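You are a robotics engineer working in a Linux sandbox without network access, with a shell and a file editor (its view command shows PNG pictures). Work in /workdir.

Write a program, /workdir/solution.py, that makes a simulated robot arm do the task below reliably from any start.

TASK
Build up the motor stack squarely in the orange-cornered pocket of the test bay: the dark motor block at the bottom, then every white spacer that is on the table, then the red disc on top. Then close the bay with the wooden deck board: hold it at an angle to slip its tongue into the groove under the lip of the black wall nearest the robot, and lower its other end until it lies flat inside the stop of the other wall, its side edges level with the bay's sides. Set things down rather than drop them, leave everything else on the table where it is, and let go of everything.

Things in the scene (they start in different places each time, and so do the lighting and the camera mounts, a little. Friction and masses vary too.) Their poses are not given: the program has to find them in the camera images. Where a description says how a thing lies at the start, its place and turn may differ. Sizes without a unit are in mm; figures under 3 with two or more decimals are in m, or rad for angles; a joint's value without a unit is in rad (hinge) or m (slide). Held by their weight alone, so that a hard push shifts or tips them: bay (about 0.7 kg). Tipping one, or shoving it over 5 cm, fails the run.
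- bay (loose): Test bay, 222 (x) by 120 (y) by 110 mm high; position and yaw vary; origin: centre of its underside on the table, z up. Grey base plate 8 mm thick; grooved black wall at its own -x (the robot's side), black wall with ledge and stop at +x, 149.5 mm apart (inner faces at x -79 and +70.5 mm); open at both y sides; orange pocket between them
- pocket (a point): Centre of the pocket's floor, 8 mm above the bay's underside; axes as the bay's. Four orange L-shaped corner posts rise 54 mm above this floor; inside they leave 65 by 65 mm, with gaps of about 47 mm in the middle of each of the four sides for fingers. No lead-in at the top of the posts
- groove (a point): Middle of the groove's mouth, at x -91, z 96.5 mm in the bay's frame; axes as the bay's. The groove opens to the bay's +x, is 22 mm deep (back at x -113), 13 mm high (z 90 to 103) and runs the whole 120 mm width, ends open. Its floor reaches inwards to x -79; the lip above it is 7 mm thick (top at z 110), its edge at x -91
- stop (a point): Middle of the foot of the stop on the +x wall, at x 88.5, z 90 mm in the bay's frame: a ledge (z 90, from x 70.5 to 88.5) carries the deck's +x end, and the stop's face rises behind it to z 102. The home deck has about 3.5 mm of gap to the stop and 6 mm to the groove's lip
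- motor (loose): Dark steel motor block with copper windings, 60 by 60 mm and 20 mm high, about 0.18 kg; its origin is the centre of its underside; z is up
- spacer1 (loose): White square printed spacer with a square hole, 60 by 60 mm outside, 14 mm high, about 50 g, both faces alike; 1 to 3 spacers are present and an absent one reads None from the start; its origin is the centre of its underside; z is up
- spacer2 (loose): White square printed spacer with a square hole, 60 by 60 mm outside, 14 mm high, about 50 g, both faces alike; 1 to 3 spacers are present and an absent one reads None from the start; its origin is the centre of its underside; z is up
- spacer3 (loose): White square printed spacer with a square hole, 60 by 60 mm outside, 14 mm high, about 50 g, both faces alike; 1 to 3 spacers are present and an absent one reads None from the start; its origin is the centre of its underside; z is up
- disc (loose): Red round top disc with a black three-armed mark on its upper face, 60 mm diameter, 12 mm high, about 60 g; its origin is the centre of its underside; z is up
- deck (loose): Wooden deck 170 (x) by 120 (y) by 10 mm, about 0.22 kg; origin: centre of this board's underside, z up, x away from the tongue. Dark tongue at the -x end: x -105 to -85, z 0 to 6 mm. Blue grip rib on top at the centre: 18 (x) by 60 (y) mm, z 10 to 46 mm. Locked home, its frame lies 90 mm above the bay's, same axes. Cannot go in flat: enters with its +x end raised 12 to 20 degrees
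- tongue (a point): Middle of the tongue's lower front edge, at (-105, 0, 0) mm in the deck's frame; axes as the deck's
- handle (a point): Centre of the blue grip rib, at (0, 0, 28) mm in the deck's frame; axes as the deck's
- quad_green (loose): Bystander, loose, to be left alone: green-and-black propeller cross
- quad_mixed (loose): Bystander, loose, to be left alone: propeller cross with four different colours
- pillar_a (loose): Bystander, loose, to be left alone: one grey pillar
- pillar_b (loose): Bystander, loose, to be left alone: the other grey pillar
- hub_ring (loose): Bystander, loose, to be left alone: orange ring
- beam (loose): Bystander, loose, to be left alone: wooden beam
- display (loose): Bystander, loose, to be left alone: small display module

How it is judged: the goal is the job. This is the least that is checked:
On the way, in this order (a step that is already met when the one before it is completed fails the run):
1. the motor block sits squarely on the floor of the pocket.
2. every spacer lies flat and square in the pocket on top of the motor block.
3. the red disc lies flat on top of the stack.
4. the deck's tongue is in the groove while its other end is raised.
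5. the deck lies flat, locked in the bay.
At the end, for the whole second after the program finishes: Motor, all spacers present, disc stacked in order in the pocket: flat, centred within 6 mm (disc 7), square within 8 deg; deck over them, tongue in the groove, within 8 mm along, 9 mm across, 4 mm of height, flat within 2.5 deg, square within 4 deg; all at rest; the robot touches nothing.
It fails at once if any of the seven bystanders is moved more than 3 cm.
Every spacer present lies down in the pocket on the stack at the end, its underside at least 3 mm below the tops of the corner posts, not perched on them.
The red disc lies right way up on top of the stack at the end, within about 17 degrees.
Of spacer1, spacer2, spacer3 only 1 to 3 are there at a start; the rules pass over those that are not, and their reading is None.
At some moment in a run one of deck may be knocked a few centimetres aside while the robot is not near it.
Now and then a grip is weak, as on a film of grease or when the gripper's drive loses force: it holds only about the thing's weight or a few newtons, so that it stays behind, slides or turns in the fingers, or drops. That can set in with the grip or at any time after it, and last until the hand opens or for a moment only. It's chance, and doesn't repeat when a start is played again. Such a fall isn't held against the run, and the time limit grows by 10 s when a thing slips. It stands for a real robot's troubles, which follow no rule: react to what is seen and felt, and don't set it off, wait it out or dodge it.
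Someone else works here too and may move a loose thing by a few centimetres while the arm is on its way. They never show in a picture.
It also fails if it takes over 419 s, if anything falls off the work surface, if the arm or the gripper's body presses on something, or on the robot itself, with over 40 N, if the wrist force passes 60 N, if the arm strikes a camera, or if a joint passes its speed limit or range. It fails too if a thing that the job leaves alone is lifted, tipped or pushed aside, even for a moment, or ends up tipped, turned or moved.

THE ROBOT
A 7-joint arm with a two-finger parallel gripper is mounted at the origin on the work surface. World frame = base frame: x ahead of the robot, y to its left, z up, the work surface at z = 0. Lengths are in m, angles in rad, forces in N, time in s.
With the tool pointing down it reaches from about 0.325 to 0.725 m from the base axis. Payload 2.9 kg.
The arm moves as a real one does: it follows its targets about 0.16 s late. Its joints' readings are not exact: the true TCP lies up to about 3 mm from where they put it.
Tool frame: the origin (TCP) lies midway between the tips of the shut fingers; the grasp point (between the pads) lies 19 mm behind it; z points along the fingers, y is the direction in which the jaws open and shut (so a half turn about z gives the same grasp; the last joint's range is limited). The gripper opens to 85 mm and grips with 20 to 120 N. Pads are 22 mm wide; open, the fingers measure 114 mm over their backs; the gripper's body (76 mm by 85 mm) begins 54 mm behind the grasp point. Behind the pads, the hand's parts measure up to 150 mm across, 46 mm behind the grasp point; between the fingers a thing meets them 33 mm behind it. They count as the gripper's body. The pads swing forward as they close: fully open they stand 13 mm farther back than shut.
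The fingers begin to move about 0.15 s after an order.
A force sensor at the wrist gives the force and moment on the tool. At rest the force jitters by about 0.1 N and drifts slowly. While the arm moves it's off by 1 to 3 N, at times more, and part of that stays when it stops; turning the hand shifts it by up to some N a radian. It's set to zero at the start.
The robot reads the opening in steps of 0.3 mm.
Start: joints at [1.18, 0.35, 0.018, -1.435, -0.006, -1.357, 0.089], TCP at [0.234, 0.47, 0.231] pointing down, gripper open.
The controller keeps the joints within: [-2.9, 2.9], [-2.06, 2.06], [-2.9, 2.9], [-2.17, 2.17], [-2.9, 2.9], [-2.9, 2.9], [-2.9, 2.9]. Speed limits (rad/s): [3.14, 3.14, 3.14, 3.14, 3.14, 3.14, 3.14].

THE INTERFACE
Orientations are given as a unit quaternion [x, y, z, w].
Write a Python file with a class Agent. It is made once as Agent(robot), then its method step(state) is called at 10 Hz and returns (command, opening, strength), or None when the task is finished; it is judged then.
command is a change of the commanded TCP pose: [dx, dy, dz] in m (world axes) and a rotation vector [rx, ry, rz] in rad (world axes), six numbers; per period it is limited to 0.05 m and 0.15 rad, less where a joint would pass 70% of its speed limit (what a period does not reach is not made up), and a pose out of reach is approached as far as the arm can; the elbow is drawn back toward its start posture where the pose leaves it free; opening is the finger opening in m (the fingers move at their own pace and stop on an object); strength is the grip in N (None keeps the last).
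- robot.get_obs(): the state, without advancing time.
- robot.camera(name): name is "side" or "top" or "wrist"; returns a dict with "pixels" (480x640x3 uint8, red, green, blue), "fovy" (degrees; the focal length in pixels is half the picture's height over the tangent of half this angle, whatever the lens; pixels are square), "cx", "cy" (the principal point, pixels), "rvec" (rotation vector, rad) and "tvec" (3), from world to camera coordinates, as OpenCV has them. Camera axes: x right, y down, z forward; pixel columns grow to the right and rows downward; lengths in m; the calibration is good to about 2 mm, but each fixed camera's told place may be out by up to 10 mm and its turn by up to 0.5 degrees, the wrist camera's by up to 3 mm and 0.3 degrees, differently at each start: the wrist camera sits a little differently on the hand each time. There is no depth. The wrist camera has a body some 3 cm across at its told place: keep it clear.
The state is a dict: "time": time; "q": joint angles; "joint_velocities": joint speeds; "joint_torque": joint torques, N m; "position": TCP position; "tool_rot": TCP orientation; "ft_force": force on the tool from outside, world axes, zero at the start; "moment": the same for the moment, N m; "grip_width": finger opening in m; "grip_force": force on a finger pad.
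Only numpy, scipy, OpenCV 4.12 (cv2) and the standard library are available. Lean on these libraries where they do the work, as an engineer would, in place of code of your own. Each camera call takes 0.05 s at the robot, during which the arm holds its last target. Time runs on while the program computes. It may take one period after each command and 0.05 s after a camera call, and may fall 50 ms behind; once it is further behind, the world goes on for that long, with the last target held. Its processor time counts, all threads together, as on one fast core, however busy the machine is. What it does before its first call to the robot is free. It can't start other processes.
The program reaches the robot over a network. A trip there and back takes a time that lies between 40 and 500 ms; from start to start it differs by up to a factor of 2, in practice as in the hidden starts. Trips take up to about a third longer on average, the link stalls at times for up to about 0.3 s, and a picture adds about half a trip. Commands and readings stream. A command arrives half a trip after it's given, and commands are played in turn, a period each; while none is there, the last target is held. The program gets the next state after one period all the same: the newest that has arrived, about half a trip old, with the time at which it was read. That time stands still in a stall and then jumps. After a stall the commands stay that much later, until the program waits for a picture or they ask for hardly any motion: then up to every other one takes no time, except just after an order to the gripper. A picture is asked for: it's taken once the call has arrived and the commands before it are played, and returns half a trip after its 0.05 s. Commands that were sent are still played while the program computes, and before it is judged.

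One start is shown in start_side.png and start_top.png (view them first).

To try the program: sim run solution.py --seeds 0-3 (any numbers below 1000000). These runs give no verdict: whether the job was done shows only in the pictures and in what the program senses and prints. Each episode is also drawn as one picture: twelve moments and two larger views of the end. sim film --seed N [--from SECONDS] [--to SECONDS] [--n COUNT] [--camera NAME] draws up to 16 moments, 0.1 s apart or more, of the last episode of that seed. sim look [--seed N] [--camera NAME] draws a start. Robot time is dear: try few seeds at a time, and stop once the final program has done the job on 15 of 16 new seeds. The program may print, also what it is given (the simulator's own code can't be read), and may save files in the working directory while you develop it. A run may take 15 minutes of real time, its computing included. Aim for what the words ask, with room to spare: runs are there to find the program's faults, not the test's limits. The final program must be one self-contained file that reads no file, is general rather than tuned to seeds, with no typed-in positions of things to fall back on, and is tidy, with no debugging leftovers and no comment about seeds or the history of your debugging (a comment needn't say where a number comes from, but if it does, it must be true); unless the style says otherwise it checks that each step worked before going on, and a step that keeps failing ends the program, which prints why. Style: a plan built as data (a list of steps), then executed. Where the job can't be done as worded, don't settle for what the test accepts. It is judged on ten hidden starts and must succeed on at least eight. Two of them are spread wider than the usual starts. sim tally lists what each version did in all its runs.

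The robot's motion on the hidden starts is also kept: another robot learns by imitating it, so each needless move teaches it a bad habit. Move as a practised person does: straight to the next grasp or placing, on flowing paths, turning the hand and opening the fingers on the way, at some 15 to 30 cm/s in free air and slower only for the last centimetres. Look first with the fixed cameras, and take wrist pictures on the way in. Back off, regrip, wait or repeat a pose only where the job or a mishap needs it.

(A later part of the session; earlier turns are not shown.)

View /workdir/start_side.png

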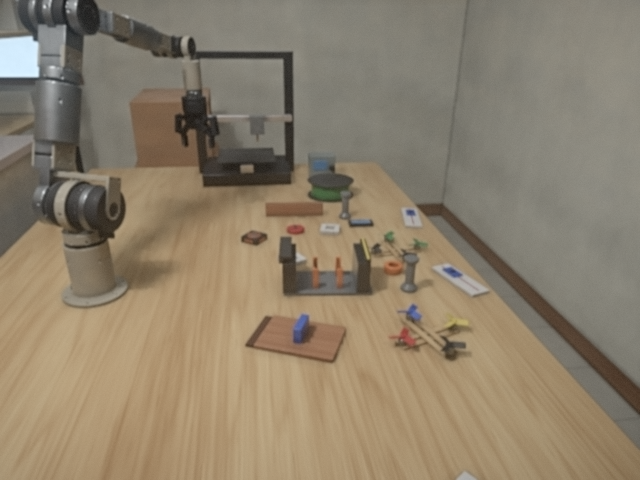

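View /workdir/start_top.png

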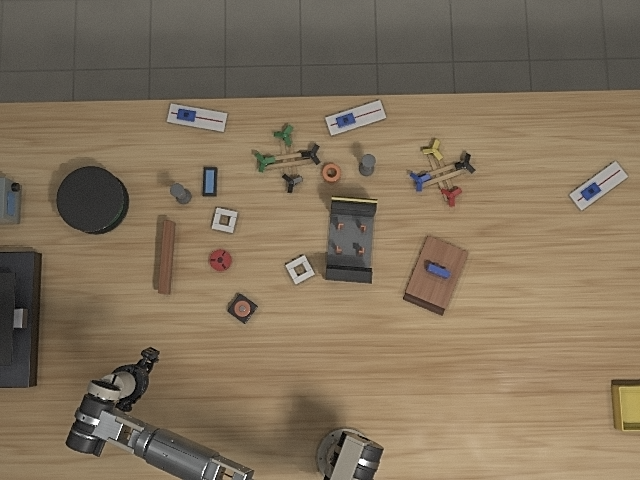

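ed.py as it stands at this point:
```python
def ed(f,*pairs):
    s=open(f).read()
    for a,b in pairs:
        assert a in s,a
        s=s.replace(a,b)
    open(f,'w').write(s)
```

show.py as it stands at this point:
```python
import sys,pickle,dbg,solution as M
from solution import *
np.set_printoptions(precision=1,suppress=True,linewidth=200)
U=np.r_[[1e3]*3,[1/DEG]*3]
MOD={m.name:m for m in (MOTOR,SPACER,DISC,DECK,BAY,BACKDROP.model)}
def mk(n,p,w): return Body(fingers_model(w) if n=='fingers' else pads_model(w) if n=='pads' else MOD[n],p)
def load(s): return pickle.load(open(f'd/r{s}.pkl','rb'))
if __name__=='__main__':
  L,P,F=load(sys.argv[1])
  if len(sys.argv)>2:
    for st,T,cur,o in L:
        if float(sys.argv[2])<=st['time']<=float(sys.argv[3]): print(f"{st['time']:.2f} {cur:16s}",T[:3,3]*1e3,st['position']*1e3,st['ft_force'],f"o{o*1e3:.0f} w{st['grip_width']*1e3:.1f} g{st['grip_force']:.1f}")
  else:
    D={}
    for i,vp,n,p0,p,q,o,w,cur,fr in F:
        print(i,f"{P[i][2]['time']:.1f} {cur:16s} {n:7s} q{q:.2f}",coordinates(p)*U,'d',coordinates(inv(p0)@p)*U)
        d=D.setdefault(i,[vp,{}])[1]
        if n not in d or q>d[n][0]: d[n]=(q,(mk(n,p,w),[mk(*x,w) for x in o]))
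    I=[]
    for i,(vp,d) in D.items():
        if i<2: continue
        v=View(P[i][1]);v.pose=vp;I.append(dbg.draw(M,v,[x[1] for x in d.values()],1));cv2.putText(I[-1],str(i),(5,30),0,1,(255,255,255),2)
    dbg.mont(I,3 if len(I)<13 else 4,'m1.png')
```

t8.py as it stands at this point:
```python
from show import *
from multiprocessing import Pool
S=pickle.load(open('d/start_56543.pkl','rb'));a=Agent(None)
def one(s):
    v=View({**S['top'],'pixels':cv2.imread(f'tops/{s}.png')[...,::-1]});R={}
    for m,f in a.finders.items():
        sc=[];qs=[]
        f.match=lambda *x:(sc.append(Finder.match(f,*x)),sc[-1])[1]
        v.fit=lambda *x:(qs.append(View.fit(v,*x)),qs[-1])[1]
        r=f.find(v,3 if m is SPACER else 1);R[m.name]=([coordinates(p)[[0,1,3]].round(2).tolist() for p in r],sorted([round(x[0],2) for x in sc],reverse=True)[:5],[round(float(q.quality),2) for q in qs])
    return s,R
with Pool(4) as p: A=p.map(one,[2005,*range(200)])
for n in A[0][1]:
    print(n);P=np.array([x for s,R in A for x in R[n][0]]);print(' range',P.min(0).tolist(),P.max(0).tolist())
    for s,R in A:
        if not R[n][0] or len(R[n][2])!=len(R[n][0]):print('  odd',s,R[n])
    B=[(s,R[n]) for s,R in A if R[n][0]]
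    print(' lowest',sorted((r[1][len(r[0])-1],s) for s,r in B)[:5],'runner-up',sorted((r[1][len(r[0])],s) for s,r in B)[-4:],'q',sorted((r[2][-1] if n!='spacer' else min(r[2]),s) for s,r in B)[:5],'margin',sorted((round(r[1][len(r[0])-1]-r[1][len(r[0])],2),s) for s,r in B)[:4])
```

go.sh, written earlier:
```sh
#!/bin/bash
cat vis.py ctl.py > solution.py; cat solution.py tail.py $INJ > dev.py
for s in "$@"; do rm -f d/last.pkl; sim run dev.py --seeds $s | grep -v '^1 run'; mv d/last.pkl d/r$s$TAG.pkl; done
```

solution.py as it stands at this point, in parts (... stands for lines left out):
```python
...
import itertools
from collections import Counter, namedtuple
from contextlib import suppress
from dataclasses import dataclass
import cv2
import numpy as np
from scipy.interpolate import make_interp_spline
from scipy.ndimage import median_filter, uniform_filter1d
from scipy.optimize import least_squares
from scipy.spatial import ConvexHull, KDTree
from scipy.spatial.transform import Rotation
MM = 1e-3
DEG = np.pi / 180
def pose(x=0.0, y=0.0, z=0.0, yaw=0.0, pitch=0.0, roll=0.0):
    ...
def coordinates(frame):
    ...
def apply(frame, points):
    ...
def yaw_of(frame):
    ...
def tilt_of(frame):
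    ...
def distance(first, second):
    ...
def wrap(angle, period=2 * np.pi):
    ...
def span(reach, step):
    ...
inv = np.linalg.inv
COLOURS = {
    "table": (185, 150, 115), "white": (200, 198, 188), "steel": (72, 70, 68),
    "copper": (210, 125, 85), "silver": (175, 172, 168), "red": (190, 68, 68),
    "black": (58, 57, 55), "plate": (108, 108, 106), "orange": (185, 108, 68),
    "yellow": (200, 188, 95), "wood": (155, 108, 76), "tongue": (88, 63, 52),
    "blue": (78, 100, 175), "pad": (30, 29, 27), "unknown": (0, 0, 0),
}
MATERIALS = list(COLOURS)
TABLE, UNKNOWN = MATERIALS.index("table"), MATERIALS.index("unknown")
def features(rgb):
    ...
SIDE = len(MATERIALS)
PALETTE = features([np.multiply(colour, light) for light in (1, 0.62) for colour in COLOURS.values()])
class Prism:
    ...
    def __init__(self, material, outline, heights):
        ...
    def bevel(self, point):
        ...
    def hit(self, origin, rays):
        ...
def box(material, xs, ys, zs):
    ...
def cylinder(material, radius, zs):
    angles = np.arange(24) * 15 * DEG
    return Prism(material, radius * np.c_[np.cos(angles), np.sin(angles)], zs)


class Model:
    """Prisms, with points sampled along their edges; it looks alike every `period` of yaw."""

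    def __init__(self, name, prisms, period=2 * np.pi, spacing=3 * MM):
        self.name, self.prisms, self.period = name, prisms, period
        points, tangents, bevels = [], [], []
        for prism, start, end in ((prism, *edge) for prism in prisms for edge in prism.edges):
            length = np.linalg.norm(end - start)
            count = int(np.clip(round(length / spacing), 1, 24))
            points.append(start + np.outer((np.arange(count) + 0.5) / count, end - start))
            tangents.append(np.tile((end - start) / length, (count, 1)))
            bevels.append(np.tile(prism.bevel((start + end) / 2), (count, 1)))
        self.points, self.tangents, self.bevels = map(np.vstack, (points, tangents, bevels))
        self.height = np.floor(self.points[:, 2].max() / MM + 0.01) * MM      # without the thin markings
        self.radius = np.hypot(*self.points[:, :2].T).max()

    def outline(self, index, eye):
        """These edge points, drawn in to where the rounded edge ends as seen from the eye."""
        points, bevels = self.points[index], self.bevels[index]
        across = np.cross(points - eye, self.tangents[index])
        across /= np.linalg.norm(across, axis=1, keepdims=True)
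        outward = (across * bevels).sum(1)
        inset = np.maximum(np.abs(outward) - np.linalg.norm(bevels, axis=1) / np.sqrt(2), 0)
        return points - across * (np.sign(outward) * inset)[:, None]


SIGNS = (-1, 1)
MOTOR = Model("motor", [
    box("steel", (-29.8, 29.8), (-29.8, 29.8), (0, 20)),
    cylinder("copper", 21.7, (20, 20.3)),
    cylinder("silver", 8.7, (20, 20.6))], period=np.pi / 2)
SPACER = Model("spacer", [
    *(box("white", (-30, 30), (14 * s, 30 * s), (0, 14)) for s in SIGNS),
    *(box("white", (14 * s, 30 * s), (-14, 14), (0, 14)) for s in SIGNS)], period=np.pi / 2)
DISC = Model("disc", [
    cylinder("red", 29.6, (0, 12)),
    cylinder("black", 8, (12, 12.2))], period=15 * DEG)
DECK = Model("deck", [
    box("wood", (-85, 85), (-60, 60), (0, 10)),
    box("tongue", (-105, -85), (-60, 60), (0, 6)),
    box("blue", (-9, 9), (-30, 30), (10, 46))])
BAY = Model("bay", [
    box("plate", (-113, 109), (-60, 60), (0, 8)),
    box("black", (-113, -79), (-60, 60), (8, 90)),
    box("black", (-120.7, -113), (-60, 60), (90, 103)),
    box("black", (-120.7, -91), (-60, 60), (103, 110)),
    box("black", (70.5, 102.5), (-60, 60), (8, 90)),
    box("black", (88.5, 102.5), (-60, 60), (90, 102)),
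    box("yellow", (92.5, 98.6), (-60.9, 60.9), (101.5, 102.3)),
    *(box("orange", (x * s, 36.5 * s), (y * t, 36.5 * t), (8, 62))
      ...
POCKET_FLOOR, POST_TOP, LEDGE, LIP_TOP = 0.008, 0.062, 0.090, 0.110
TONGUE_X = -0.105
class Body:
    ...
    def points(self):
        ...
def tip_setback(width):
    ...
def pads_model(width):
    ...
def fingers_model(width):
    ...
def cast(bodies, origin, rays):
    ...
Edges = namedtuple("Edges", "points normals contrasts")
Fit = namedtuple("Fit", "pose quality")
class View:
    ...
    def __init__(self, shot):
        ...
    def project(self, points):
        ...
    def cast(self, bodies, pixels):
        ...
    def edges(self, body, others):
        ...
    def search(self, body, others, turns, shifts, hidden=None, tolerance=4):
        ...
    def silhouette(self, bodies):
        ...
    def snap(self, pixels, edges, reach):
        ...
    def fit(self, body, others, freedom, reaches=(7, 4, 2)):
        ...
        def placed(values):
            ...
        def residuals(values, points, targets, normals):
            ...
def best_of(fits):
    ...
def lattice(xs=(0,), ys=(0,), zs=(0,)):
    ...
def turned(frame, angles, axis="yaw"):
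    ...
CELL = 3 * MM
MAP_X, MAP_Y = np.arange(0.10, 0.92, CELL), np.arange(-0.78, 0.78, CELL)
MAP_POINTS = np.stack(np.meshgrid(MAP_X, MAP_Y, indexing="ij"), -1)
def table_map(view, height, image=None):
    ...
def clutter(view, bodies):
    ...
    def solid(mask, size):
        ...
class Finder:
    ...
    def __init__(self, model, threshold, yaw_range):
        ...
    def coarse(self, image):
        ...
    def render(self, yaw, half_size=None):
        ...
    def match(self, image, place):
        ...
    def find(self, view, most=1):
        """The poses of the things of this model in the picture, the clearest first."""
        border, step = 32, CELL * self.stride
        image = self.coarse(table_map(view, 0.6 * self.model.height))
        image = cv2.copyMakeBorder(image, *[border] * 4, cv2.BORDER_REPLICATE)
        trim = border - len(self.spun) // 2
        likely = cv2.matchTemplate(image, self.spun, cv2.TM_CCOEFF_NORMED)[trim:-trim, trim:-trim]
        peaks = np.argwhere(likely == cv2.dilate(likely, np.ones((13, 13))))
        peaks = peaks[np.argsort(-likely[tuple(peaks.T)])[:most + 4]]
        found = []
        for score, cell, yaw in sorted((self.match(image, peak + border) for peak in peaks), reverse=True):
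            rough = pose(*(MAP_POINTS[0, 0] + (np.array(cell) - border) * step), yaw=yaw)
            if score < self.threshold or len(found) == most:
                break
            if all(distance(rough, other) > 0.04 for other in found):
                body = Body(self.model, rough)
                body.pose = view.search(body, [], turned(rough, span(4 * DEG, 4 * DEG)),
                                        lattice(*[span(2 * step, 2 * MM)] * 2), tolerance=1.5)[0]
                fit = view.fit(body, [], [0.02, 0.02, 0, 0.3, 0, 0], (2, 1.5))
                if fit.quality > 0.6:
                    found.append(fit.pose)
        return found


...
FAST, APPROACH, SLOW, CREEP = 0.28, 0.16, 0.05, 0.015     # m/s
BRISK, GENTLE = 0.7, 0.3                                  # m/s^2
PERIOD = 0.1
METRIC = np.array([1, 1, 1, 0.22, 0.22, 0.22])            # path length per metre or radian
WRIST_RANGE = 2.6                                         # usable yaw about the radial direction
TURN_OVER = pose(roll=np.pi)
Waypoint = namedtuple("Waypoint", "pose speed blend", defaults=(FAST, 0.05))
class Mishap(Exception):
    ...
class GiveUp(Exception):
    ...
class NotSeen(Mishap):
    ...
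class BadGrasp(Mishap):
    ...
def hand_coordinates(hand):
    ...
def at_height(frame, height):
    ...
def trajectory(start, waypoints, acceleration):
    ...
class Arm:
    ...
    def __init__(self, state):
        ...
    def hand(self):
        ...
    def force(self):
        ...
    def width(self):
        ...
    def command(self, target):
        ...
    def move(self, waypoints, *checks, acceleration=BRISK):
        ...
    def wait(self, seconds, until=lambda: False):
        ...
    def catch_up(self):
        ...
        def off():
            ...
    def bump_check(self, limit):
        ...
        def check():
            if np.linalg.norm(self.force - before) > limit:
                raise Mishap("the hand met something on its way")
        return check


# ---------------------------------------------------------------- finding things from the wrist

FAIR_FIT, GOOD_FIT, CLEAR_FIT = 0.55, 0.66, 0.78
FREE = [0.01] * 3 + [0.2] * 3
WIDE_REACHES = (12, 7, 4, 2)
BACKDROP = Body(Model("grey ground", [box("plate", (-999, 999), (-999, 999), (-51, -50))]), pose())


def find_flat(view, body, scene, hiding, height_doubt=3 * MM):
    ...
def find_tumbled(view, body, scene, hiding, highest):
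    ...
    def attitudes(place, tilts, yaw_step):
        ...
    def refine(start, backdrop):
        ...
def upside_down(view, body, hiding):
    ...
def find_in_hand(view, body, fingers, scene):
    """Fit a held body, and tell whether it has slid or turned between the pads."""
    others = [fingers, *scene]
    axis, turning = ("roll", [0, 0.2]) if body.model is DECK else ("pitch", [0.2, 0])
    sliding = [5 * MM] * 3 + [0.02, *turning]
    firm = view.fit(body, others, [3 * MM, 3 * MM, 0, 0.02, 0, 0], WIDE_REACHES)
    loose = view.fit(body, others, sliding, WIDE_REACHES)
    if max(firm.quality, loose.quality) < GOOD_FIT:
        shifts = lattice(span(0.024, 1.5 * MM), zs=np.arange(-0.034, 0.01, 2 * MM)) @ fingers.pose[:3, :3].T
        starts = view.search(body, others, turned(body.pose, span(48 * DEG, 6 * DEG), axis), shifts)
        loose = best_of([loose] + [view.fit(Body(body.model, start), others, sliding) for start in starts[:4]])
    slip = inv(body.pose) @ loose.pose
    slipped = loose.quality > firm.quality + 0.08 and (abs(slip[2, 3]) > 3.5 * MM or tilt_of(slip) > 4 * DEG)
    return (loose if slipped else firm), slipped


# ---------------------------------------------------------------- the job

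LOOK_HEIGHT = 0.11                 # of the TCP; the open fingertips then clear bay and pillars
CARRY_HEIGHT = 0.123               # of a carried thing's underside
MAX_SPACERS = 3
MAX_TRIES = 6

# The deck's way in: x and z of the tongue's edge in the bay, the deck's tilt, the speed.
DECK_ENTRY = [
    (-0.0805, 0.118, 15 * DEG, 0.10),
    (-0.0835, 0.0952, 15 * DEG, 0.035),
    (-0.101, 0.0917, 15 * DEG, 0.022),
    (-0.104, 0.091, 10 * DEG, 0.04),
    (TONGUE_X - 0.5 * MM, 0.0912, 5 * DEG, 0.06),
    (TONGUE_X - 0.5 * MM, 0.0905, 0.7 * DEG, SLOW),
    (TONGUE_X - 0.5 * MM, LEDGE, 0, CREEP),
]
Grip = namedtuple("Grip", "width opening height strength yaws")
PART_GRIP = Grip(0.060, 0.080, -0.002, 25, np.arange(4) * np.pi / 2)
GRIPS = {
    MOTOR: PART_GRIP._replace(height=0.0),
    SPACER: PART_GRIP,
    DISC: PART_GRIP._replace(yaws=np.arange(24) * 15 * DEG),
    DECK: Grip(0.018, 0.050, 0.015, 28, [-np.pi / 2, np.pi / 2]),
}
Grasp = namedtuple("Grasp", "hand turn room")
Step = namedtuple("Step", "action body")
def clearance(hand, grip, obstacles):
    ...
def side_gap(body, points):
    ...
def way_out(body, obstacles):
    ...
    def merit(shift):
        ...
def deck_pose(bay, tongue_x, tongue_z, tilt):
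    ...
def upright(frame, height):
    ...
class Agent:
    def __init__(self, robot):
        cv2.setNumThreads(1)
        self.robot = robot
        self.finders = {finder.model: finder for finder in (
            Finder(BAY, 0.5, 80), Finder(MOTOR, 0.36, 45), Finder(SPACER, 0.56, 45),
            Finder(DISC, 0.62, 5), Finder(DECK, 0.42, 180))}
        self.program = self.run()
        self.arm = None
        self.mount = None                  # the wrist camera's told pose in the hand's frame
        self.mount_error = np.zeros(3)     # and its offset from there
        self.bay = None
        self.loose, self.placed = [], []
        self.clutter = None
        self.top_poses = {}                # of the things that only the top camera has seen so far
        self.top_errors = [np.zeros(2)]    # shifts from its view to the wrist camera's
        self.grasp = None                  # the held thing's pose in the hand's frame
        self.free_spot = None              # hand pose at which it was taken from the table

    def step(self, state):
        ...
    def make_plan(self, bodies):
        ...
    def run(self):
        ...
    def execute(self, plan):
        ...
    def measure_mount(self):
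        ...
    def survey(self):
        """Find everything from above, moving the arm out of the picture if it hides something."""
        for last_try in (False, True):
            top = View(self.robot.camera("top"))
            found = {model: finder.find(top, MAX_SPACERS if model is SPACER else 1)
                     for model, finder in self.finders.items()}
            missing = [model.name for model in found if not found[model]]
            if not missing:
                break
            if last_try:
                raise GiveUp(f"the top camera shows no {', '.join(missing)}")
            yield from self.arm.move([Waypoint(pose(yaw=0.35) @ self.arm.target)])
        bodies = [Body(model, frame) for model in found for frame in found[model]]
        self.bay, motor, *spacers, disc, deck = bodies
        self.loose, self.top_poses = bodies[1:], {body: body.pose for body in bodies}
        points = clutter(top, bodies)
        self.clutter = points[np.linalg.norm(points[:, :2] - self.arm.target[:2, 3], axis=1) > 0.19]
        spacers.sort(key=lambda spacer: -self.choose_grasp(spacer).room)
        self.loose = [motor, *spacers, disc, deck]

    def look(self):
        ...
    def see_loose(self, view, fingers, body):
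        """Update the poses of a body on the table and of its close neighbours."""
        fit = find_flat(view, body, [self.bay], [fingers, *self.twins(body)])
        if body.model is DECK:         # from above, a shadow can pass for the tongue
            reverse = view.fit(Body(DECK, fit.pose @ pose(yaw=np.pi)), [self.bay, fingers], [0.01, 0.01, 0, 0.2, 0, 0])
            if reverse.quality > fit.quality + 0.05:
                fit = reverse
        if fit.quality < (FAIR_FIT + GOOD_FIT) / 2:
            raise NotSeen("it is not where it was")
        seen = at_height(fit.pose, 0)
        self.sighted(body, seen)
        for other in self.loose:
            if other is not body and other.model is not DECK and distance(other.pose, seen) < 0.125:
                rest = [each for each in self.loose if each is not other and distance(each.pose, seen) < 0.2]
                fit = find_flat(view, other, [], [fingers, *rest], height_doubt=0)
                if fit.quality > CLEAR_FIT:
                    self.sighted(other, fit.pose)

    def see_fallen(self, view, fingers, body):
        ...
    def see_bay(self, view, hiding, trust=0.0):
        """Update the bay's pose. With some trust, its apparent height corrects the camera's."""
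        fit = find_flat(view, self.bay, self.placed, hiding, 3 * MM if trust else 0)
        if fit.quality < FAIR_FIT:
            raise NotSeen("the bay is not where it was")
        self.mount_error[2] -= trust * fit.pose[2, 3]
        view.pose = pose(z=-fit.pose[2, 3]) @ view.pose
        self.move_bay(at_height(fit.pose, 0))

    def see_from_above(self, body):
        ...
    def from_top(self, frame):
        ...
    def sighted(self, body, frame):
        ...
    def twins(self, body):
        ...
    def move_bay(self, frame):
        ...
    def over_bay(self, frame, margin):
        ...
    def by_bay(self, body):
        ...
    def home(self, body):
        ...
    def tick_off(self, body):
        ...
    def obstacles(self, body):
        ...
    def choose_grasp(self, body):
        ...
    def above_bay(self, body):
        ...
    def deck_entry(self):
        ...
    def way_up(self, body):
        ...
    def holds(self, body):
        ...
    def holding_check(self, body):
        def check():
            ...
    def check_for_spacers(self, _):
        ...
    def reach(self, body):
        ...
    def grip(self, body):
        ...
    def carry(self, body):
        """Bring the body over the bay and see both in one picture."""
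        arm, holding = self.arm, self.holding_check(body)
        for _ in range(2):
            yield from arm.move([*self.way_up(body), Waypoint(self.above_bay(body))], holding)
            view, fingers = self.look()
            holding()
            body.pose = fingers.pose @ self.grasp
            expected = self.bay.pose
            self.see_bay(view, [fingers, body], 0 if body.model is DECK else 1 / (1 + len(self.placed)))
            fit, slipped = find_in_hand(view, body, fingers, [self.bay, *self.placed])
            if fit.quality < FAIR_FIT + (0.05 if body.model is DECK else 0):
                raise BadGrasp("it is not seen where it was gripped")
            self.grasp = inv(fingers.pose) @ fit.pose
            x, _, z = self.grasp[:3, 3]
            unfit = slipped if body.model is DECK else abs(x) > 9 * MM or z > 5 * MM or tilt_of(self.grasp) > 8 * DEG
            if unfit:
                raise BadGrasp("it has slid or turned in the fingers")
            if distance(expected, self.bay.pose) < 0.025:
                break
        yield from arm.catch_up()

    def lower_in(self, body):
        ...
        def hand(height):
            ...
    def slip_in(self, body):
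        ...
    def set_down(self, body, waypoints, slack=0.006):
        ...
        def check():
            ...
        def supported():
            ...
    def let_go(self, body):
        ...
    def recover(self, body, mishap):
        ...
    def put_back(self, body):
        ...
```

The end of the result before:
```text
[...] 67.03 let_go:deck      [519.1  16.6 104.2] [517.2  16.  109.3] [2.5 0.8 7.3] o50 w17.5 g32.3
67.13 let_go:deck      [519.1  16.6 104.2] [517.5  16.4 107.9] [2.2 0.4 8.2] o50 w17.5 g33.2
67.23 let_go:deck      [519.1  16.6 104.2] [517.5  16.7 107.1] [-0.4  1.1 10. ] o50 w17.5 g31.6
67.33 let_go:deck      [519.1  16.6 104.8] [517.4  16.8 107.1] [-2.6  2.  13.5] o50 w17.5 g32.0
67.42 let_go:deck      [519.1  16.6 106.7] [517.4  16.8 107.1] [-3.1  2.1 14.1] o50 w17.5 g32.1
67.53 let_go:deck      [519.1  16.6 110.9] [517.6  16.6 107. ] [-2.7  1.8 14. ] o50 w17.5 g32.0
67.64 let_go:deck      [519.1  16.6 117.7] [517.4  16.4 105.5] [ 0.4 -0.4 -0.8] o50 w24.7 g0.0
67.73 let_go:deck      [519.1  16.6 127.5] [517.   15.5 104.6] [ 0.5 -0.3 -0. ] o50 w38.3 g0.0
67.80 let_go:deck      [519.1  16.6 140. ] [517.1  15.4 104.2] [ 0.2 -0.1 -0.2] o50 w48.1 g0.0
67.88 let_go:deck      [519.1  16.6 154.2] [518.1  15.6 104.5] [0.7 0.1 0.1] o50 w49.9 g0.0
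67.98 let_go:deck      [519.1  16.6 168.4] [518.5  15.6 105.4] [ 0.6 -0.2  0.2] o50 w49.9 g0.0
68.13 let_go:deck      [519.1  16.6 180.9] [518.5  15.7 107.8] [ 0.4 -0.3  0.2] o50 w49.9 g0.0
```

```bash
cd /workdir; python3 - <<'E'
from ed import ed
s=open('ctl.py').read()
a=s.index('    sliding = [5 * MM] * 3');b=s.index('\n\n# ---------------------------------------------------------------- the job')
s=s[:a]+'''    sliding = [5 * MM] * 3 + [0.02]
    level = [view.fit(body, others, sliding + [0, 0], WIDE_REACHES)]
    tilted = [view.fit(body, others, sliding + turning, WIDE_REACHES)]
    if best_of(level + tilted).quality < GOOD_FIT:
        shifts = lattice(span(0.024, 1.5 * MM), zs=np.arange(-0.034, 0.01, 2 * MM)) @ fingers.pose[:3, :3].T
        start = view.search(body, others, [body.pose], shifts)[0]
        level.append(view.fit(Body(body.model, start), others, sliding + [0, 0]))
        starts = view.search(body, others, turned(body.pose, span(48 * DEG, 6 * DEG), axis), shifts)
        tilted += [view.fit(Body(body.model, start), others, sliding + turning) for start in starts[:4]]
    level, tilted = best_of(level), best_of(tilted)
    if tilted.quality > level.quality + 0.08 and tilt_of(inv(body.pose) @ tilted.pose) > 3.5 * DEG:
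        return tilted, True
    seen, eye = apply(inv(body.pose), np.array([level.pose[:3, 3], view.pose[:3, 3]]))
    if abs(seen[2]) > (3.5 if body.model is DECK else 2.5) * MM:
        return level, True
    # Without a slip the joints know its height better than the picture does.
    along_sight = body.pose[:3, :3] @ (eye - seen) * seen[2] / (seen[2] - eye[2])
    return Fit(pose(*along_sight) @ level.pose, max(level.quality, tilted.quality)), False
'''+s[b:]
open('ctl.py','w').write(s)
ed('ctl.py',('FAIR_FIT, GOOD_FIT, CLEAR_FIT = 0.55,','POOR_FIT, FAIR_FIT, GOOD_FIT, CLEAR_FIT = 0.47, 0.55,'),
('''        if fit.quality < FAIR_FIT:
            raise NotSeen("the bay''','''        if fit.quality < POOR_FIT:
            raise NotSeen("the bay'''),('(FAIR_FIT + GOOD_FIT) / 2','FAIR_FIT'),('FAIR_FIT + (0.05 if body.model is DECK else 0)','FAIR_FIT'),
('Finder(DISC, 0.62, 5)','Finder(DISC, 0.785, 5)'),('MAX_SPACERS if model is SPACER else 1)','MAX_SPACERS if model is SPACER else 1, lenient=last_try)'))
ed('vis.py',('most=1):','most=1, lenient=False):'),('score < self.threshold or','score < self.threshold - 0.06 * lenient or'),
('"copper", 21.7','"copper", 21.6'),('"silver", 8.7','"silver", 8.65'),('(-29.8, 29.8), (-29.8, 29.8)','(-29.65, 29.65), (-29.65, 29.65)'),
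('SIGNS = (-1, 1)\n','SIGNS = (-1, 1)\n# Sizes are as the things appear in pictures, which may differ a little from the nominal ones.\n'))
E
cat vis.py ctl.py > solution.py
cat > t10.py <<'E'
from show import *
for s in '0a 1a 2a 5a 9a 4i 6j 17 21 29 33 37 43 1003 2000 2003'.split():
    L,P,F=load(s);done=set();o_=[]
    for i,vp,n,p0,p,q,o,w,cur,fr in F:
        if i in done or cur!='carry:'+n:continue
        done.add(i);v=View(P[i][1]);v.pose=vp;O=[mk(*x,w) for x in o]
        f,sl=find_in_hand(v,mk(n,p0,w),O[0],O[1:]);d=coordinates(inv(p0)@f.pose)*U
        o_.append(f'{n[:2]} {f.quality:.2f}'+(f' SLIP{d}' if sl else f'({d[0]:.1f},{d[3]:.1f})'))
    print(s,*o_)
E
export OMP_NUM_THREADS=1; python3 t10.py; python3 t8.py | grep -E "odd|range"
```

```text
0a mo 0.95(1.4,-0.0) sp 0.80(1.8,0.2) sp 0.85(1.8,0.3) di 0.96(1.9,-0.3) de 0.84(-0.9,0.1)
1a mo 0.95(0.9,0.2) sp 0.88(1.1,0.4) sp 0.85(1.1,0.4) sp 0.85(1.1,0.6) sp 0.85(1.1,0.6) sp 0.88(1.1,0.3)
2a mo 0.92(0.8,-0.1) sp 0.76(1.5,-0.0) sp 0.91(0.7,-0.0) di 0.95(2.4,0.4) de 0.82(0.0,0.0)
5a mo 0.87(0.2,-0.1) sp 0.87(0.5,0.1) sp 0.73(0.8,0.1) sp 0.93(1.1,-0.1) di 0.96(1.7,0.3) de 0.73(0.4,-0.1)
9a mo 0.81(-1.0,-0.1) sp 0.75 SLIP[ 0.8  0.3 -3.  -0.   0.   0. ] sp 0.78(0.9,0.1) sp 0.80(0.8,0.0) sp 0.83(0.6,0.2) sp 0.84(0.7,0.0) di 0.90(0.8,-0.2) de 0.76(-0.4,-0.0)
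4i mo 0.89 SLIP[ 1.9  0.4  9.   0.1  0.  -0. ] sp 0.84 SLIP[ 0.8 -1.  -6.1 -0.3  0.   0. ] sp 0.89(0.9,0.7)
6j mo 0.87(1.0,0.1) mo 0.89 SLIP[0.7 0.2 7.1 0.4 0.  0. ] mo 0.84 SLIP[ 0.5  0.2  7.3 -0.   0.  -0. ] sp 0.75(1.4,0.2) di 0.88(1.3,-0.0) de 0.82(0.2,0.1) de 0.86(0.2,0.2) de 0.62 SLIP[-0.8 -0.6 -4.9 -0.5  0.   0. ]
17 mo 0.96(2.1,-0.2) sp 0.85(1.7,-0.0) sp 0.80(1.4,-0.1) sp 0.91(-0.8,-0.0) di 0.96(1.8,0.0) de 0.88(0.5,-0.2)
21 mo 0.95(1.6,-0.1) sp 0.92(1.1,0.3) sp 0.90(0.2,0.2) sp 0.92(0.6,0.2) di 0.98(0.5,0.5) de 0.79(0.4,0.1)
29 mo 0.92(0.4,0.2) sp 0.89(0.6,0.2) sp 0.90(0.5,0.0) di 0.93(0.2,-0.2) de 0.78(-0.6,0.2)
33 mo 0.89(0.3,-0.2) sp 0.93(-0.1,-0.1) sp 0.92(-0.1,-0.2) sp 0.90(0.6,-0.1) di 0.91(2.1,-0.3) de 0.88(-0.2,-0.1)
37 mo 0.89(1.2,0.0) sp 0.82(-0.0,0.1) sp 0.84(0.5,0.0) sp 0.88(0.9,-0.0) di 1.00(0.6,0.4) de 0.90(-0.9,-0.1)
43 mo 0.98(0.4,0.0) sp 0.87(-0.2,0.0) sp 0.89(-0.5,-0.0) di 0.97(0.9,0.1) de 0.74(-0.2,-0.2)
1003 mo 0.90(0.6,-0.0) sp 0.93(0.4,0.4) di 0.95(1.5,0.3) de 0.78(-0.5,0.2)
2000 mo 0.86(0.2,-0.0) mo 0.85(-0.6,-0.0) sp 0.81(0.4,0.2) di 0.90(2.4,1.1) de 0.74(-0.2,-0.1)
2003 mo 0.95(0.9,0.1) sp 0.88(1.0,0.2) sp 0.82(0.3,0.2) di 0.92 SLIP[ 0.4  0.  -4.9  0.2  0.   0. ] de 0.78(-0.3,-0.1)
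 range [0.5, -0.18, -0.22] [0.65, 0.11, 0.2]
 range [0.31, 0.09, -0.79] [0.69, 0.48, 0.77]
 range [0.28, 0.07, -0.87] [0.71, 0.48, 0.7]
 range [0.27, 0.08, -0.21] [0.72, 0.47, 0.06]
 range [0.34, -0.49, -3.13] [0.63, -0.21, 3.11]
  odd 2005 ([[0.45, -0.39, -2.61]], [0.6, 0.6, 0.49, 0.44, 0.33], [0.37, 0.92])
  odd 143 ([[0.55, -0.37, -1.08]], [0.61, 0.6, 0.5, 0.47, 0.42], [0.32, 0.94])
```

```bash
cd /workdir; python3 - <<'E'
from ed import ed
ed('ctl.py',('''            if fit.quality < FAIR_FIT:
                raise BadGrasp''','''            if fit.quality < FAIR_FIT + (0.06 if body.model is DECK else 0):
                raise BadGrasp'''))
E
cat vis.py ctl.py > solution.py; md5sum solution.py; sim run solution.py --seeds 3000-3007 | cut -c1-230
```

```text
8be12379fe4ff1aa5dd201e974c3297f  solution.py
seed 3000: ran (65.28 s, 2.92 s of it while the program computed)
  peaks (forces smoothed over 0.04 s; joint_speed as a share of its limit): {'wrist_N': 20.61, 'joint_speed': 0.4}; upsets: ['motor was moved 17 mm at 3.2 s']
  printed:
    Done: the stack is built and the deck is home.
seed 3001: ran (70.18 s, 3.36 s of it while the program computed)
  peaks (forces smoothed over 0.04 s; joint_speed as a share of its limit): {'wrist_N': 18.16, 'joint_speed': 0.36}; upsets: ['deck knocked at 47.1 s']
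  printed:
    Done: the stack is built and the deck is home.
seed 3002: ran (71.56 s, 9.51 s of it while the program computed)
  peaks (forces smoothed over 0.04 s; joint_speed as a share of its limit): {'wrist_N': 25.46, 'joint_speed': 0.45}; upsets: ['deck knocked at 35.6 s']
  printed:
    Mishap at 18.3 s in carry (spacer): it slipped out of the fingers
    Mishap at 48.4 s in carry (deck): it slipped out of the fingers
    Done: the stack is built and the deck is home.
seed 3003: ran (62.74 s, 2.82 s of it while the program computed)
  peaks (forces smoothed over 0.04 s; joint_speed as a share of its limit): {'wrist_N': 20.03, 'joint_speed': 0.25}; upsets: ['deck knocked at 11.5 s']
  printed:
    Mishap at 48.8 s in carry (deck): it slipped out of the fingers
    Done: the stack is built and the deck is home.
seed 3004: ran (55.22 s, 2.44 s of it while the program computed)
  peaks (forces smoothed over 0.04 s; joint_speed as a share of its limit): {'wrist_N': 20.94, 'joint_speed': 0.34}; upsets: ['deck knocked at 9.8 s']
  printed:
    Done: the stack is built and the deck is home.
seed 3005: ran (75.96 s, 3.07 s of it while the program computed)
  peaks (forces smoothed over 0.04 s; joint_speed as a share of its limit): {'wrist_N': 21.33, 'joint_speed': 0.42}; upsets: ['motor was moved 35 mm at 3.2 s', 'deck knocked at 31.8 s']
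  printed:
    Done: the stack is built and the deck is home.
seed 3006: ran (21.09 s, 9.52 s of it while the program computed)
  peaks (forces smoothed over 0.04 s; joint_speed as a share of its limit): {'wrist_N': 1.21, 'joint_speed': 0.15}; upsets: ['motor was moved 27 mm at 3.0 s']
  printed:
    Mishap at 3.9 s in reach (motor): there is no room for the hand around it
    Mishap at 6.1 s in reach (motor): there is no room for the hand around it
    Mishap at 8.9 s in reach (motor): there is no room for the hand around it
    Mishap at 11.9 s in reach (motor): there is no room for the hand around it
    Mishap at 14.8 s in reach (motor): there is no room for the hand around it
    Mishap at 17.9 s in reach (motor): there is no room for the hand around it
    Stopped: 6 tries failed, the last in reach (motor): there is no room for the hand around it
seed 3007: ran (55.26 s, 4.0 s of it while the program computed)
  peaks (forces smoothed over 0.04 s; joint_speed as a share of its limit): {'wrist_N': 31.45, 'joint_speed': 0.25}; upsets: ['motor was moved 22 mm at 3.2 s']
  printed:
    Done: the stack is built and the deck is home.
seed 3000 drawn, picture: /workdir/pics/film_50_3000.png
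seed 3001 drawn, picture: /workdir/pics/film_50_3001.png
seed 3002 drawn, picture: /workdir/pics/film_50_3002.png
seed 3003 drawn, picture: /workdir/pics/film_50_3003.png
seed 3004 drawn, picture: /workdir/pics/film_50_3004.png
seed 3005 drawn, picture: /workdir/pics/film_50_3005.png
seed 3006 drawn, picture: /workdir/pics/film_50_3006.png
seed 3007 drawn, picture: /workdir/pics/film_50_3007.png
8 run
```

```bash
cd /workdir; sed -i 's/^MAX_TRIES = 6/MAX_TRIES = 1/' ctl.py; ./go.sh 3006 | tail -3; sed -i 's/^MAX_TRIES = 1/MAX_TRIES = 6/' ctl.py; cat vis.py ctl.py > solution.py; python3 show.py 3006
cat > t11.py <<'E'
from show import *
L,P,F=load(3006)
class Rb:
    i=-1
    def camera(s,n): s.i+=1;return P[s.i][1]
    def get_obs(s):return P[s.i][2]
a=Agent(Rb());a.arm=Arm(L[0][0]);a.measure_mount();list(a.survey());m=a.loose[0]
def rep():
    print([(b.model.name,coordinates(b.pose)[[0,1,3]]*U[[0,1,3]]) for b in a.loose+[a.bay]],a.top_errors)
    for t in GRIPS[MOTOR].yaws[:2]:
        h=m.pose@pose(yaw=t);print([round(clearance(h,GRIPS[MOTOR],p)*1e3) for p in [apply(a.from_top(pose()),a.clutter),a.bay.points,*[b.points for b in a.loose[1:]]]])
rep();a.see_loose(*a.look(),m);rep()
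E
python3 t11.py
```

View /workdir/pics/film_50_3006.png

```text
    Mishap at 4.2 s in reach (motor): there is no room for the hand around it
    Stopped: 1 tries failed, the last in reach (motor): there is no room for the hand around it
seed 3006 drawn, picture: /workdir/pics/film_51_3006.png
0 0.3 survey           pads    q0.58 [234.4 473.6 232.3  63.5  -0.1   0.1] d [-0.4  0.2 -1.7 -0.   0.  -0. ]
2 4.2 reach:motor      motor   q0.21 [598.1 378.1  -1.2  18.    0.    0. ] d [ 1.4  1.3 -1.2 -6.5  0.   0. ]
2 4.2 reach:motor      motor   q0.29 [600.9 379.1  -1.2  18.1   0.    0. ] d [ 1.5  2.4 -1.2 -1.5  0.   0. ]
2 4.2 reach:motor      motor   q0.84 [621.2 385.7  -1.4  18.4   0.    0. ] d [-0.1  0.4 -1.4 -1.2  0.   0. ]
2 4.2 reach:motor      motor   q0.85 [621.2 385.7  -1.4  18.4   0.    0. ] d [-0.1  0.4 -1.4  3.8  0.   0. ]
[('motor', array([594.4, 361.3,  19.6])), ('spacer', array([636.1, 243.9, -32.5])), ('disc', array([481.1, 211.3,  -8.8])), ('deck', array([ 417. , -319.9,   -8.1])), ('bay', array([517.7,  -2.5,  -3.5]))] [array([0., 0.])]
[24, 225, 34, 127, 592]
[-6, 249, 97, 113, 607]
[('motor', array([621.2, 385.7,  18.4])), ('spacer', array([636.1, 243.9, -32.5])), ('disc', array([481.1, 211.3,  -8.8])), ('deck', array([ 417. , -319.9,   -8.1])), ('bay', array([517.7,  -2.5,  -3.5]))] [array([0., 0.])]
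[-10, 250, 51, 162, 620]
[-37, 270, 87, 149, 636]
```

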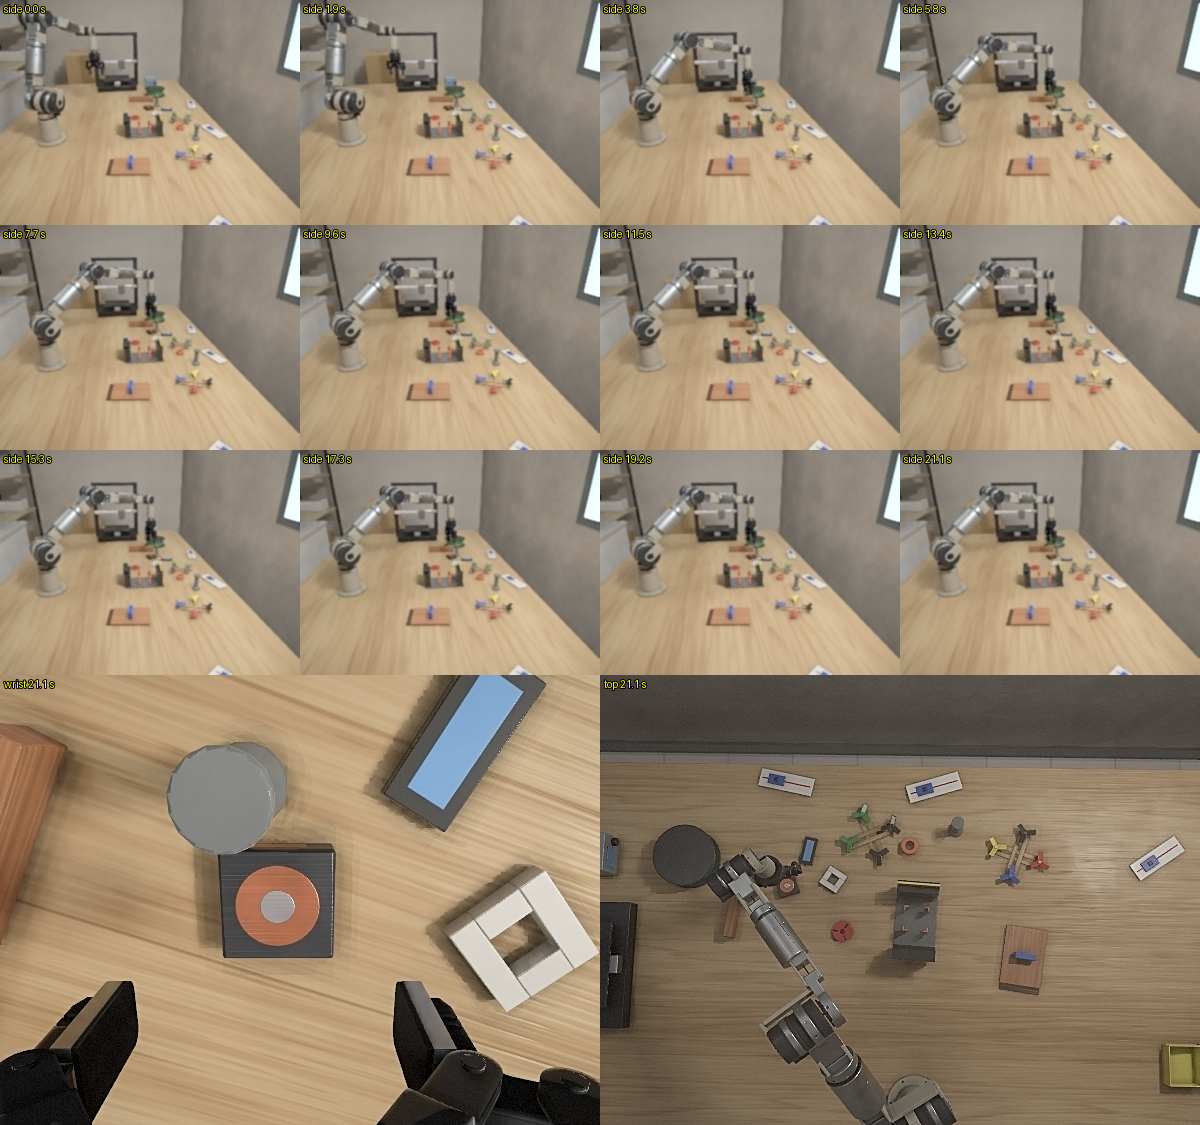

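```bash
cd /workdir; cat > t12.py <<'E'
from show import *
import glob
def PM(p): return Model('pillar',[cylinder('plate',p[0],(0,p[1])),cylinder('plate',p[2],(p[1],p[4]-p[5])),cylinder('plate',p[3],(p[4]-p[5],p[4]))],period=15*DEG)
p=np.array([22,10,12,17,100,8.]);J=[]
for s in '3006 0 1003 21 2a 4i 6j 37 2000 5a 43 29'.split():
    L,P,F=load(s)
    class Rb:
        def camera(s,n): return P[1][1]
    a=Agent(Rb()) if s=='3006' else a;a.robot=Rb();a.arm=Arm(L[0][0]);list(a.survey());T=a.clutter[a.clutter[:,2]>.1];done=set()
    for i,vp,n,p0,ps,q,o,w,cur,fr in F:
        if cur!='reach:'+n or i in done or q<.7:continue
        done.add(i);t=T[np.linalg.norm(T[:,:2]-ps[:2,3],axis=1)<.14]
        if len(t)<40:continue
        v=View(P[i][1]);v.pose=vp;H=[mk(*x,w) for x in o if x[0]=='fingers']
        f=find_flat(v,Body(PM(p),pose(*t[:,:2].mean(0))),[],H,0);print(s,i,round(f.quality,2),(f.pose[:2,3]-t[:,:2].mean(0))*1e3,round(distance(f.pose,ps)*1e3));J.append([v,f.pose,H,f.quality])
def ev(p):
    m=PM(p);return sum(v.fit(Body(m,ps),H,[.01,.01,0,0,0,0]).quality for v,ps,H,q in J if q>.3)
b=ev(p)
for it in range(3):
    for k in range(6):
        for d in np.array([-2,-1,-.5,.5,1,2])*(3 if k==4 else 1):
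            q=p.copy();q[k]+=d
            if (c:=ev(q))>b:p,b=q,c
    print(p,b)
m=PM(p);R=[(v,v.fit(Body(m,ps),H,[.01,.01,0,0,0,0]),H) for v,ps,H,q in J];print([round(f.quality,2) for _,f,_ in R])
dbg.mont([dbg.draw(M,v,[(Body(m,f.pose),H)],1) for v,f,H in R[:9]],3,'m1.png')
E
OMP_NUM_THREADS=1 python3 t12.py
```

View /workdir/m1.png

```text
3006 2 0.38 [ 0.9 -0.1] 62
0 12 0.31 [-4.5  2.9] 129
1003 2 0.28 [-4.8 -4.1] 122
21 14 0.16 [ -6.5 -15.3] 95
2a 12 0.28 [-8.1 -0.9] 124
4i 10 0.0 [12.  6.] 140
4i 16 0.35 [6.1 0.1] 121
6j 2 0.28 [6.1 7.9] 133
37 2 0.22 [ -2.2 -17.8] 102
37 5 0.0 [0. 0.] 130
2000 2 0.34 [-10.1  -9. ] 102
2000 4 0.28 [-9.9 -9.7] 101
[21.   7.5  9.  18.5 89.5  8. ] 1.8105263157894738
[21.5  6.5  9.  18.5 88.   7. ] 1.9789473684210526
[21.5  6.5  9.  18.5 88.   7. ] 1.9789473684210526
[np.float64(0.59), np.float64(0.4), np.float64(0.34), np.float64(0.14), np.float64(0.34), 0.0, np.float64(0.49), np.float64(0.4), np.float64(0.18), 0.0, np.float64(0.49), np.float64(0.34)]
```

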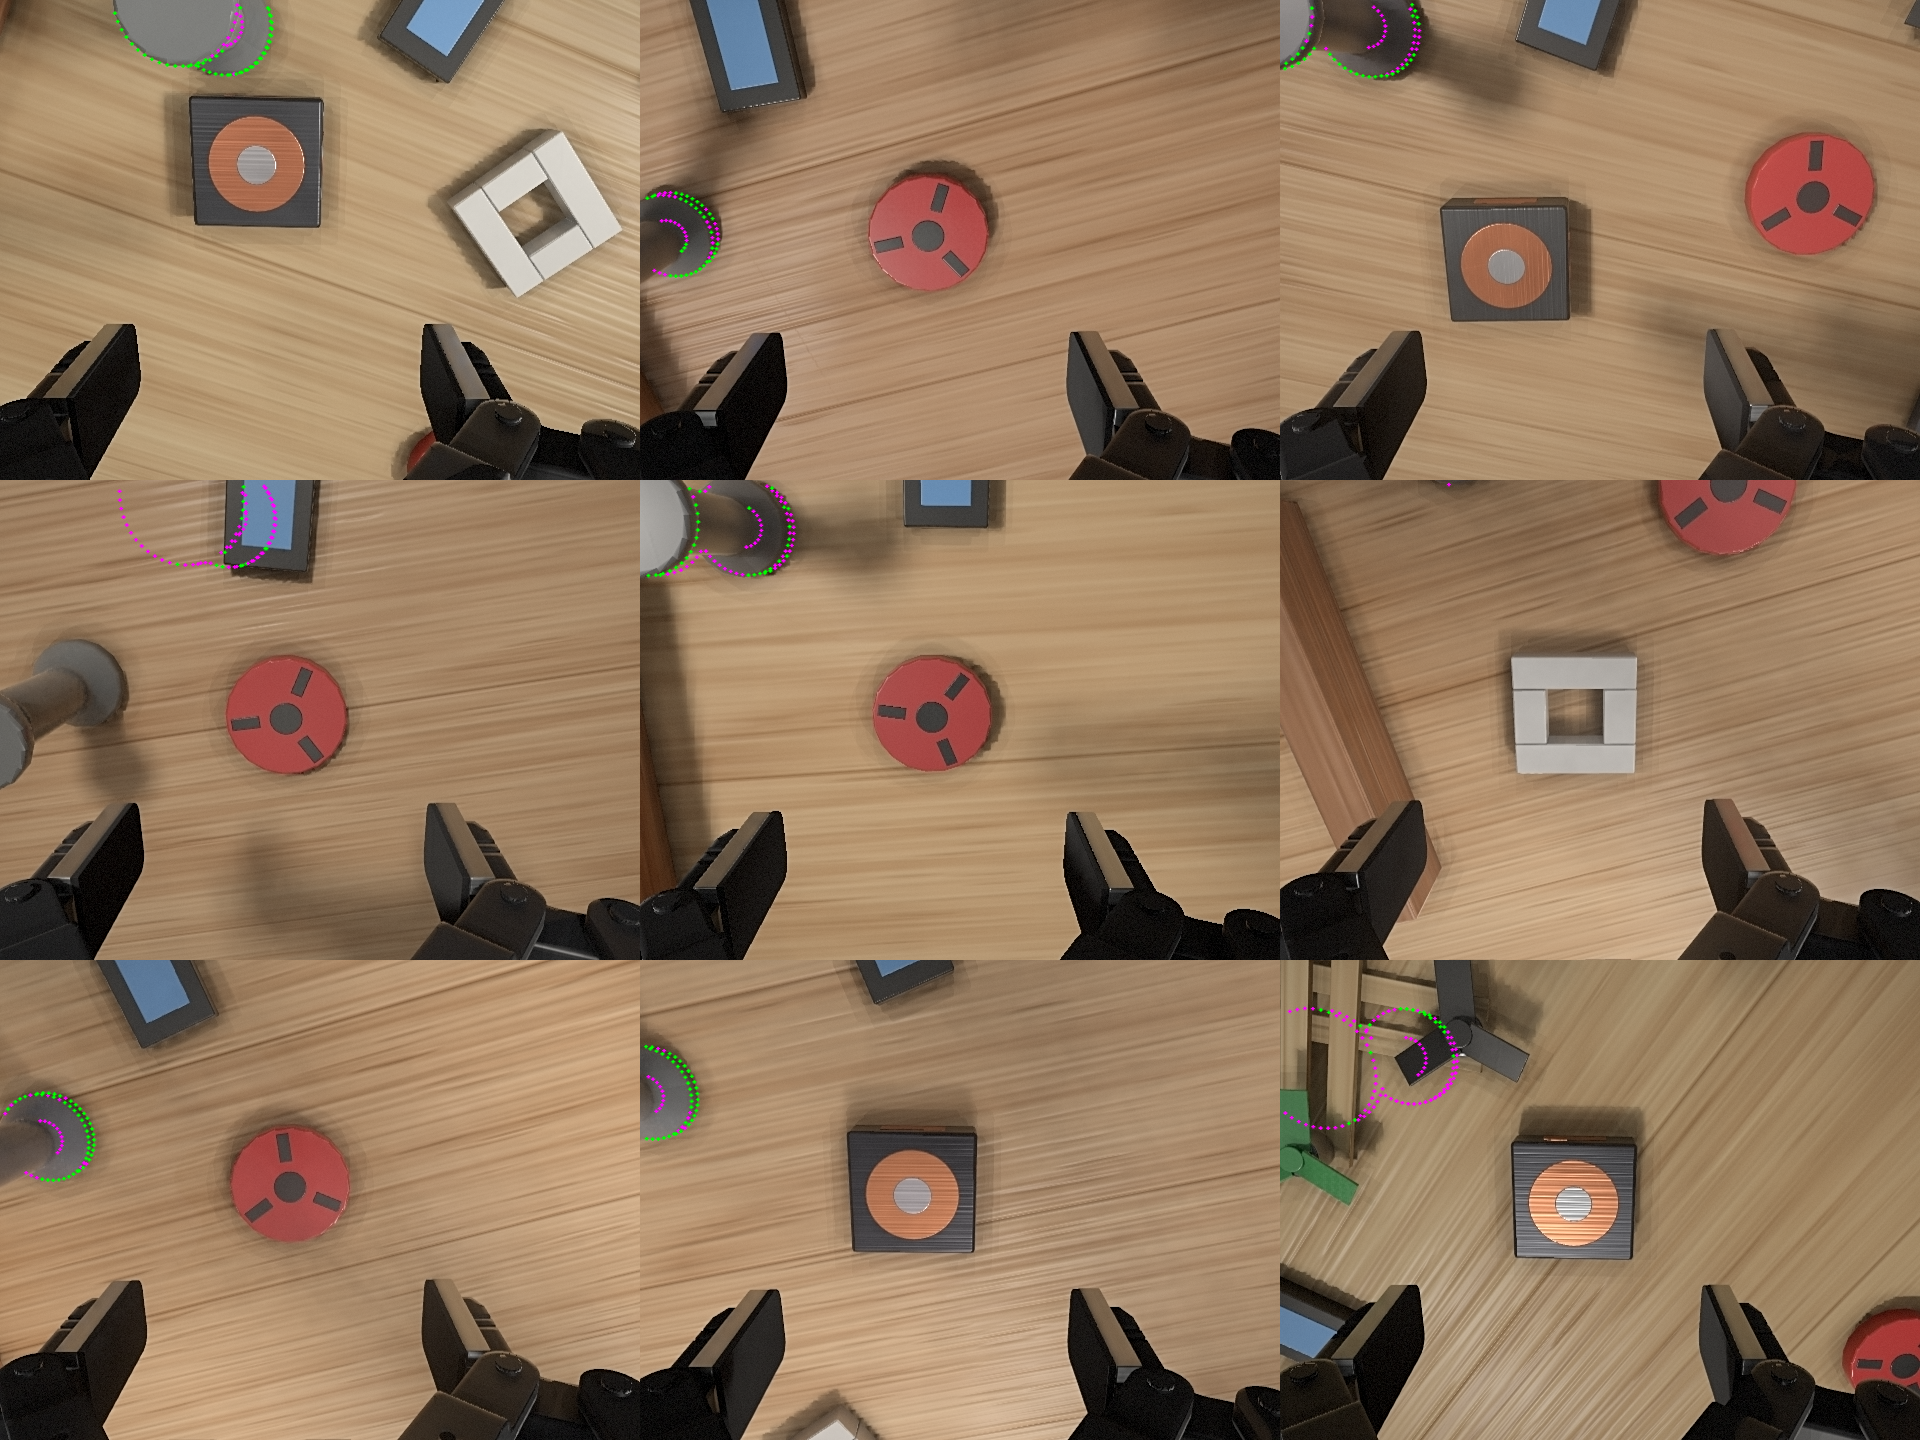

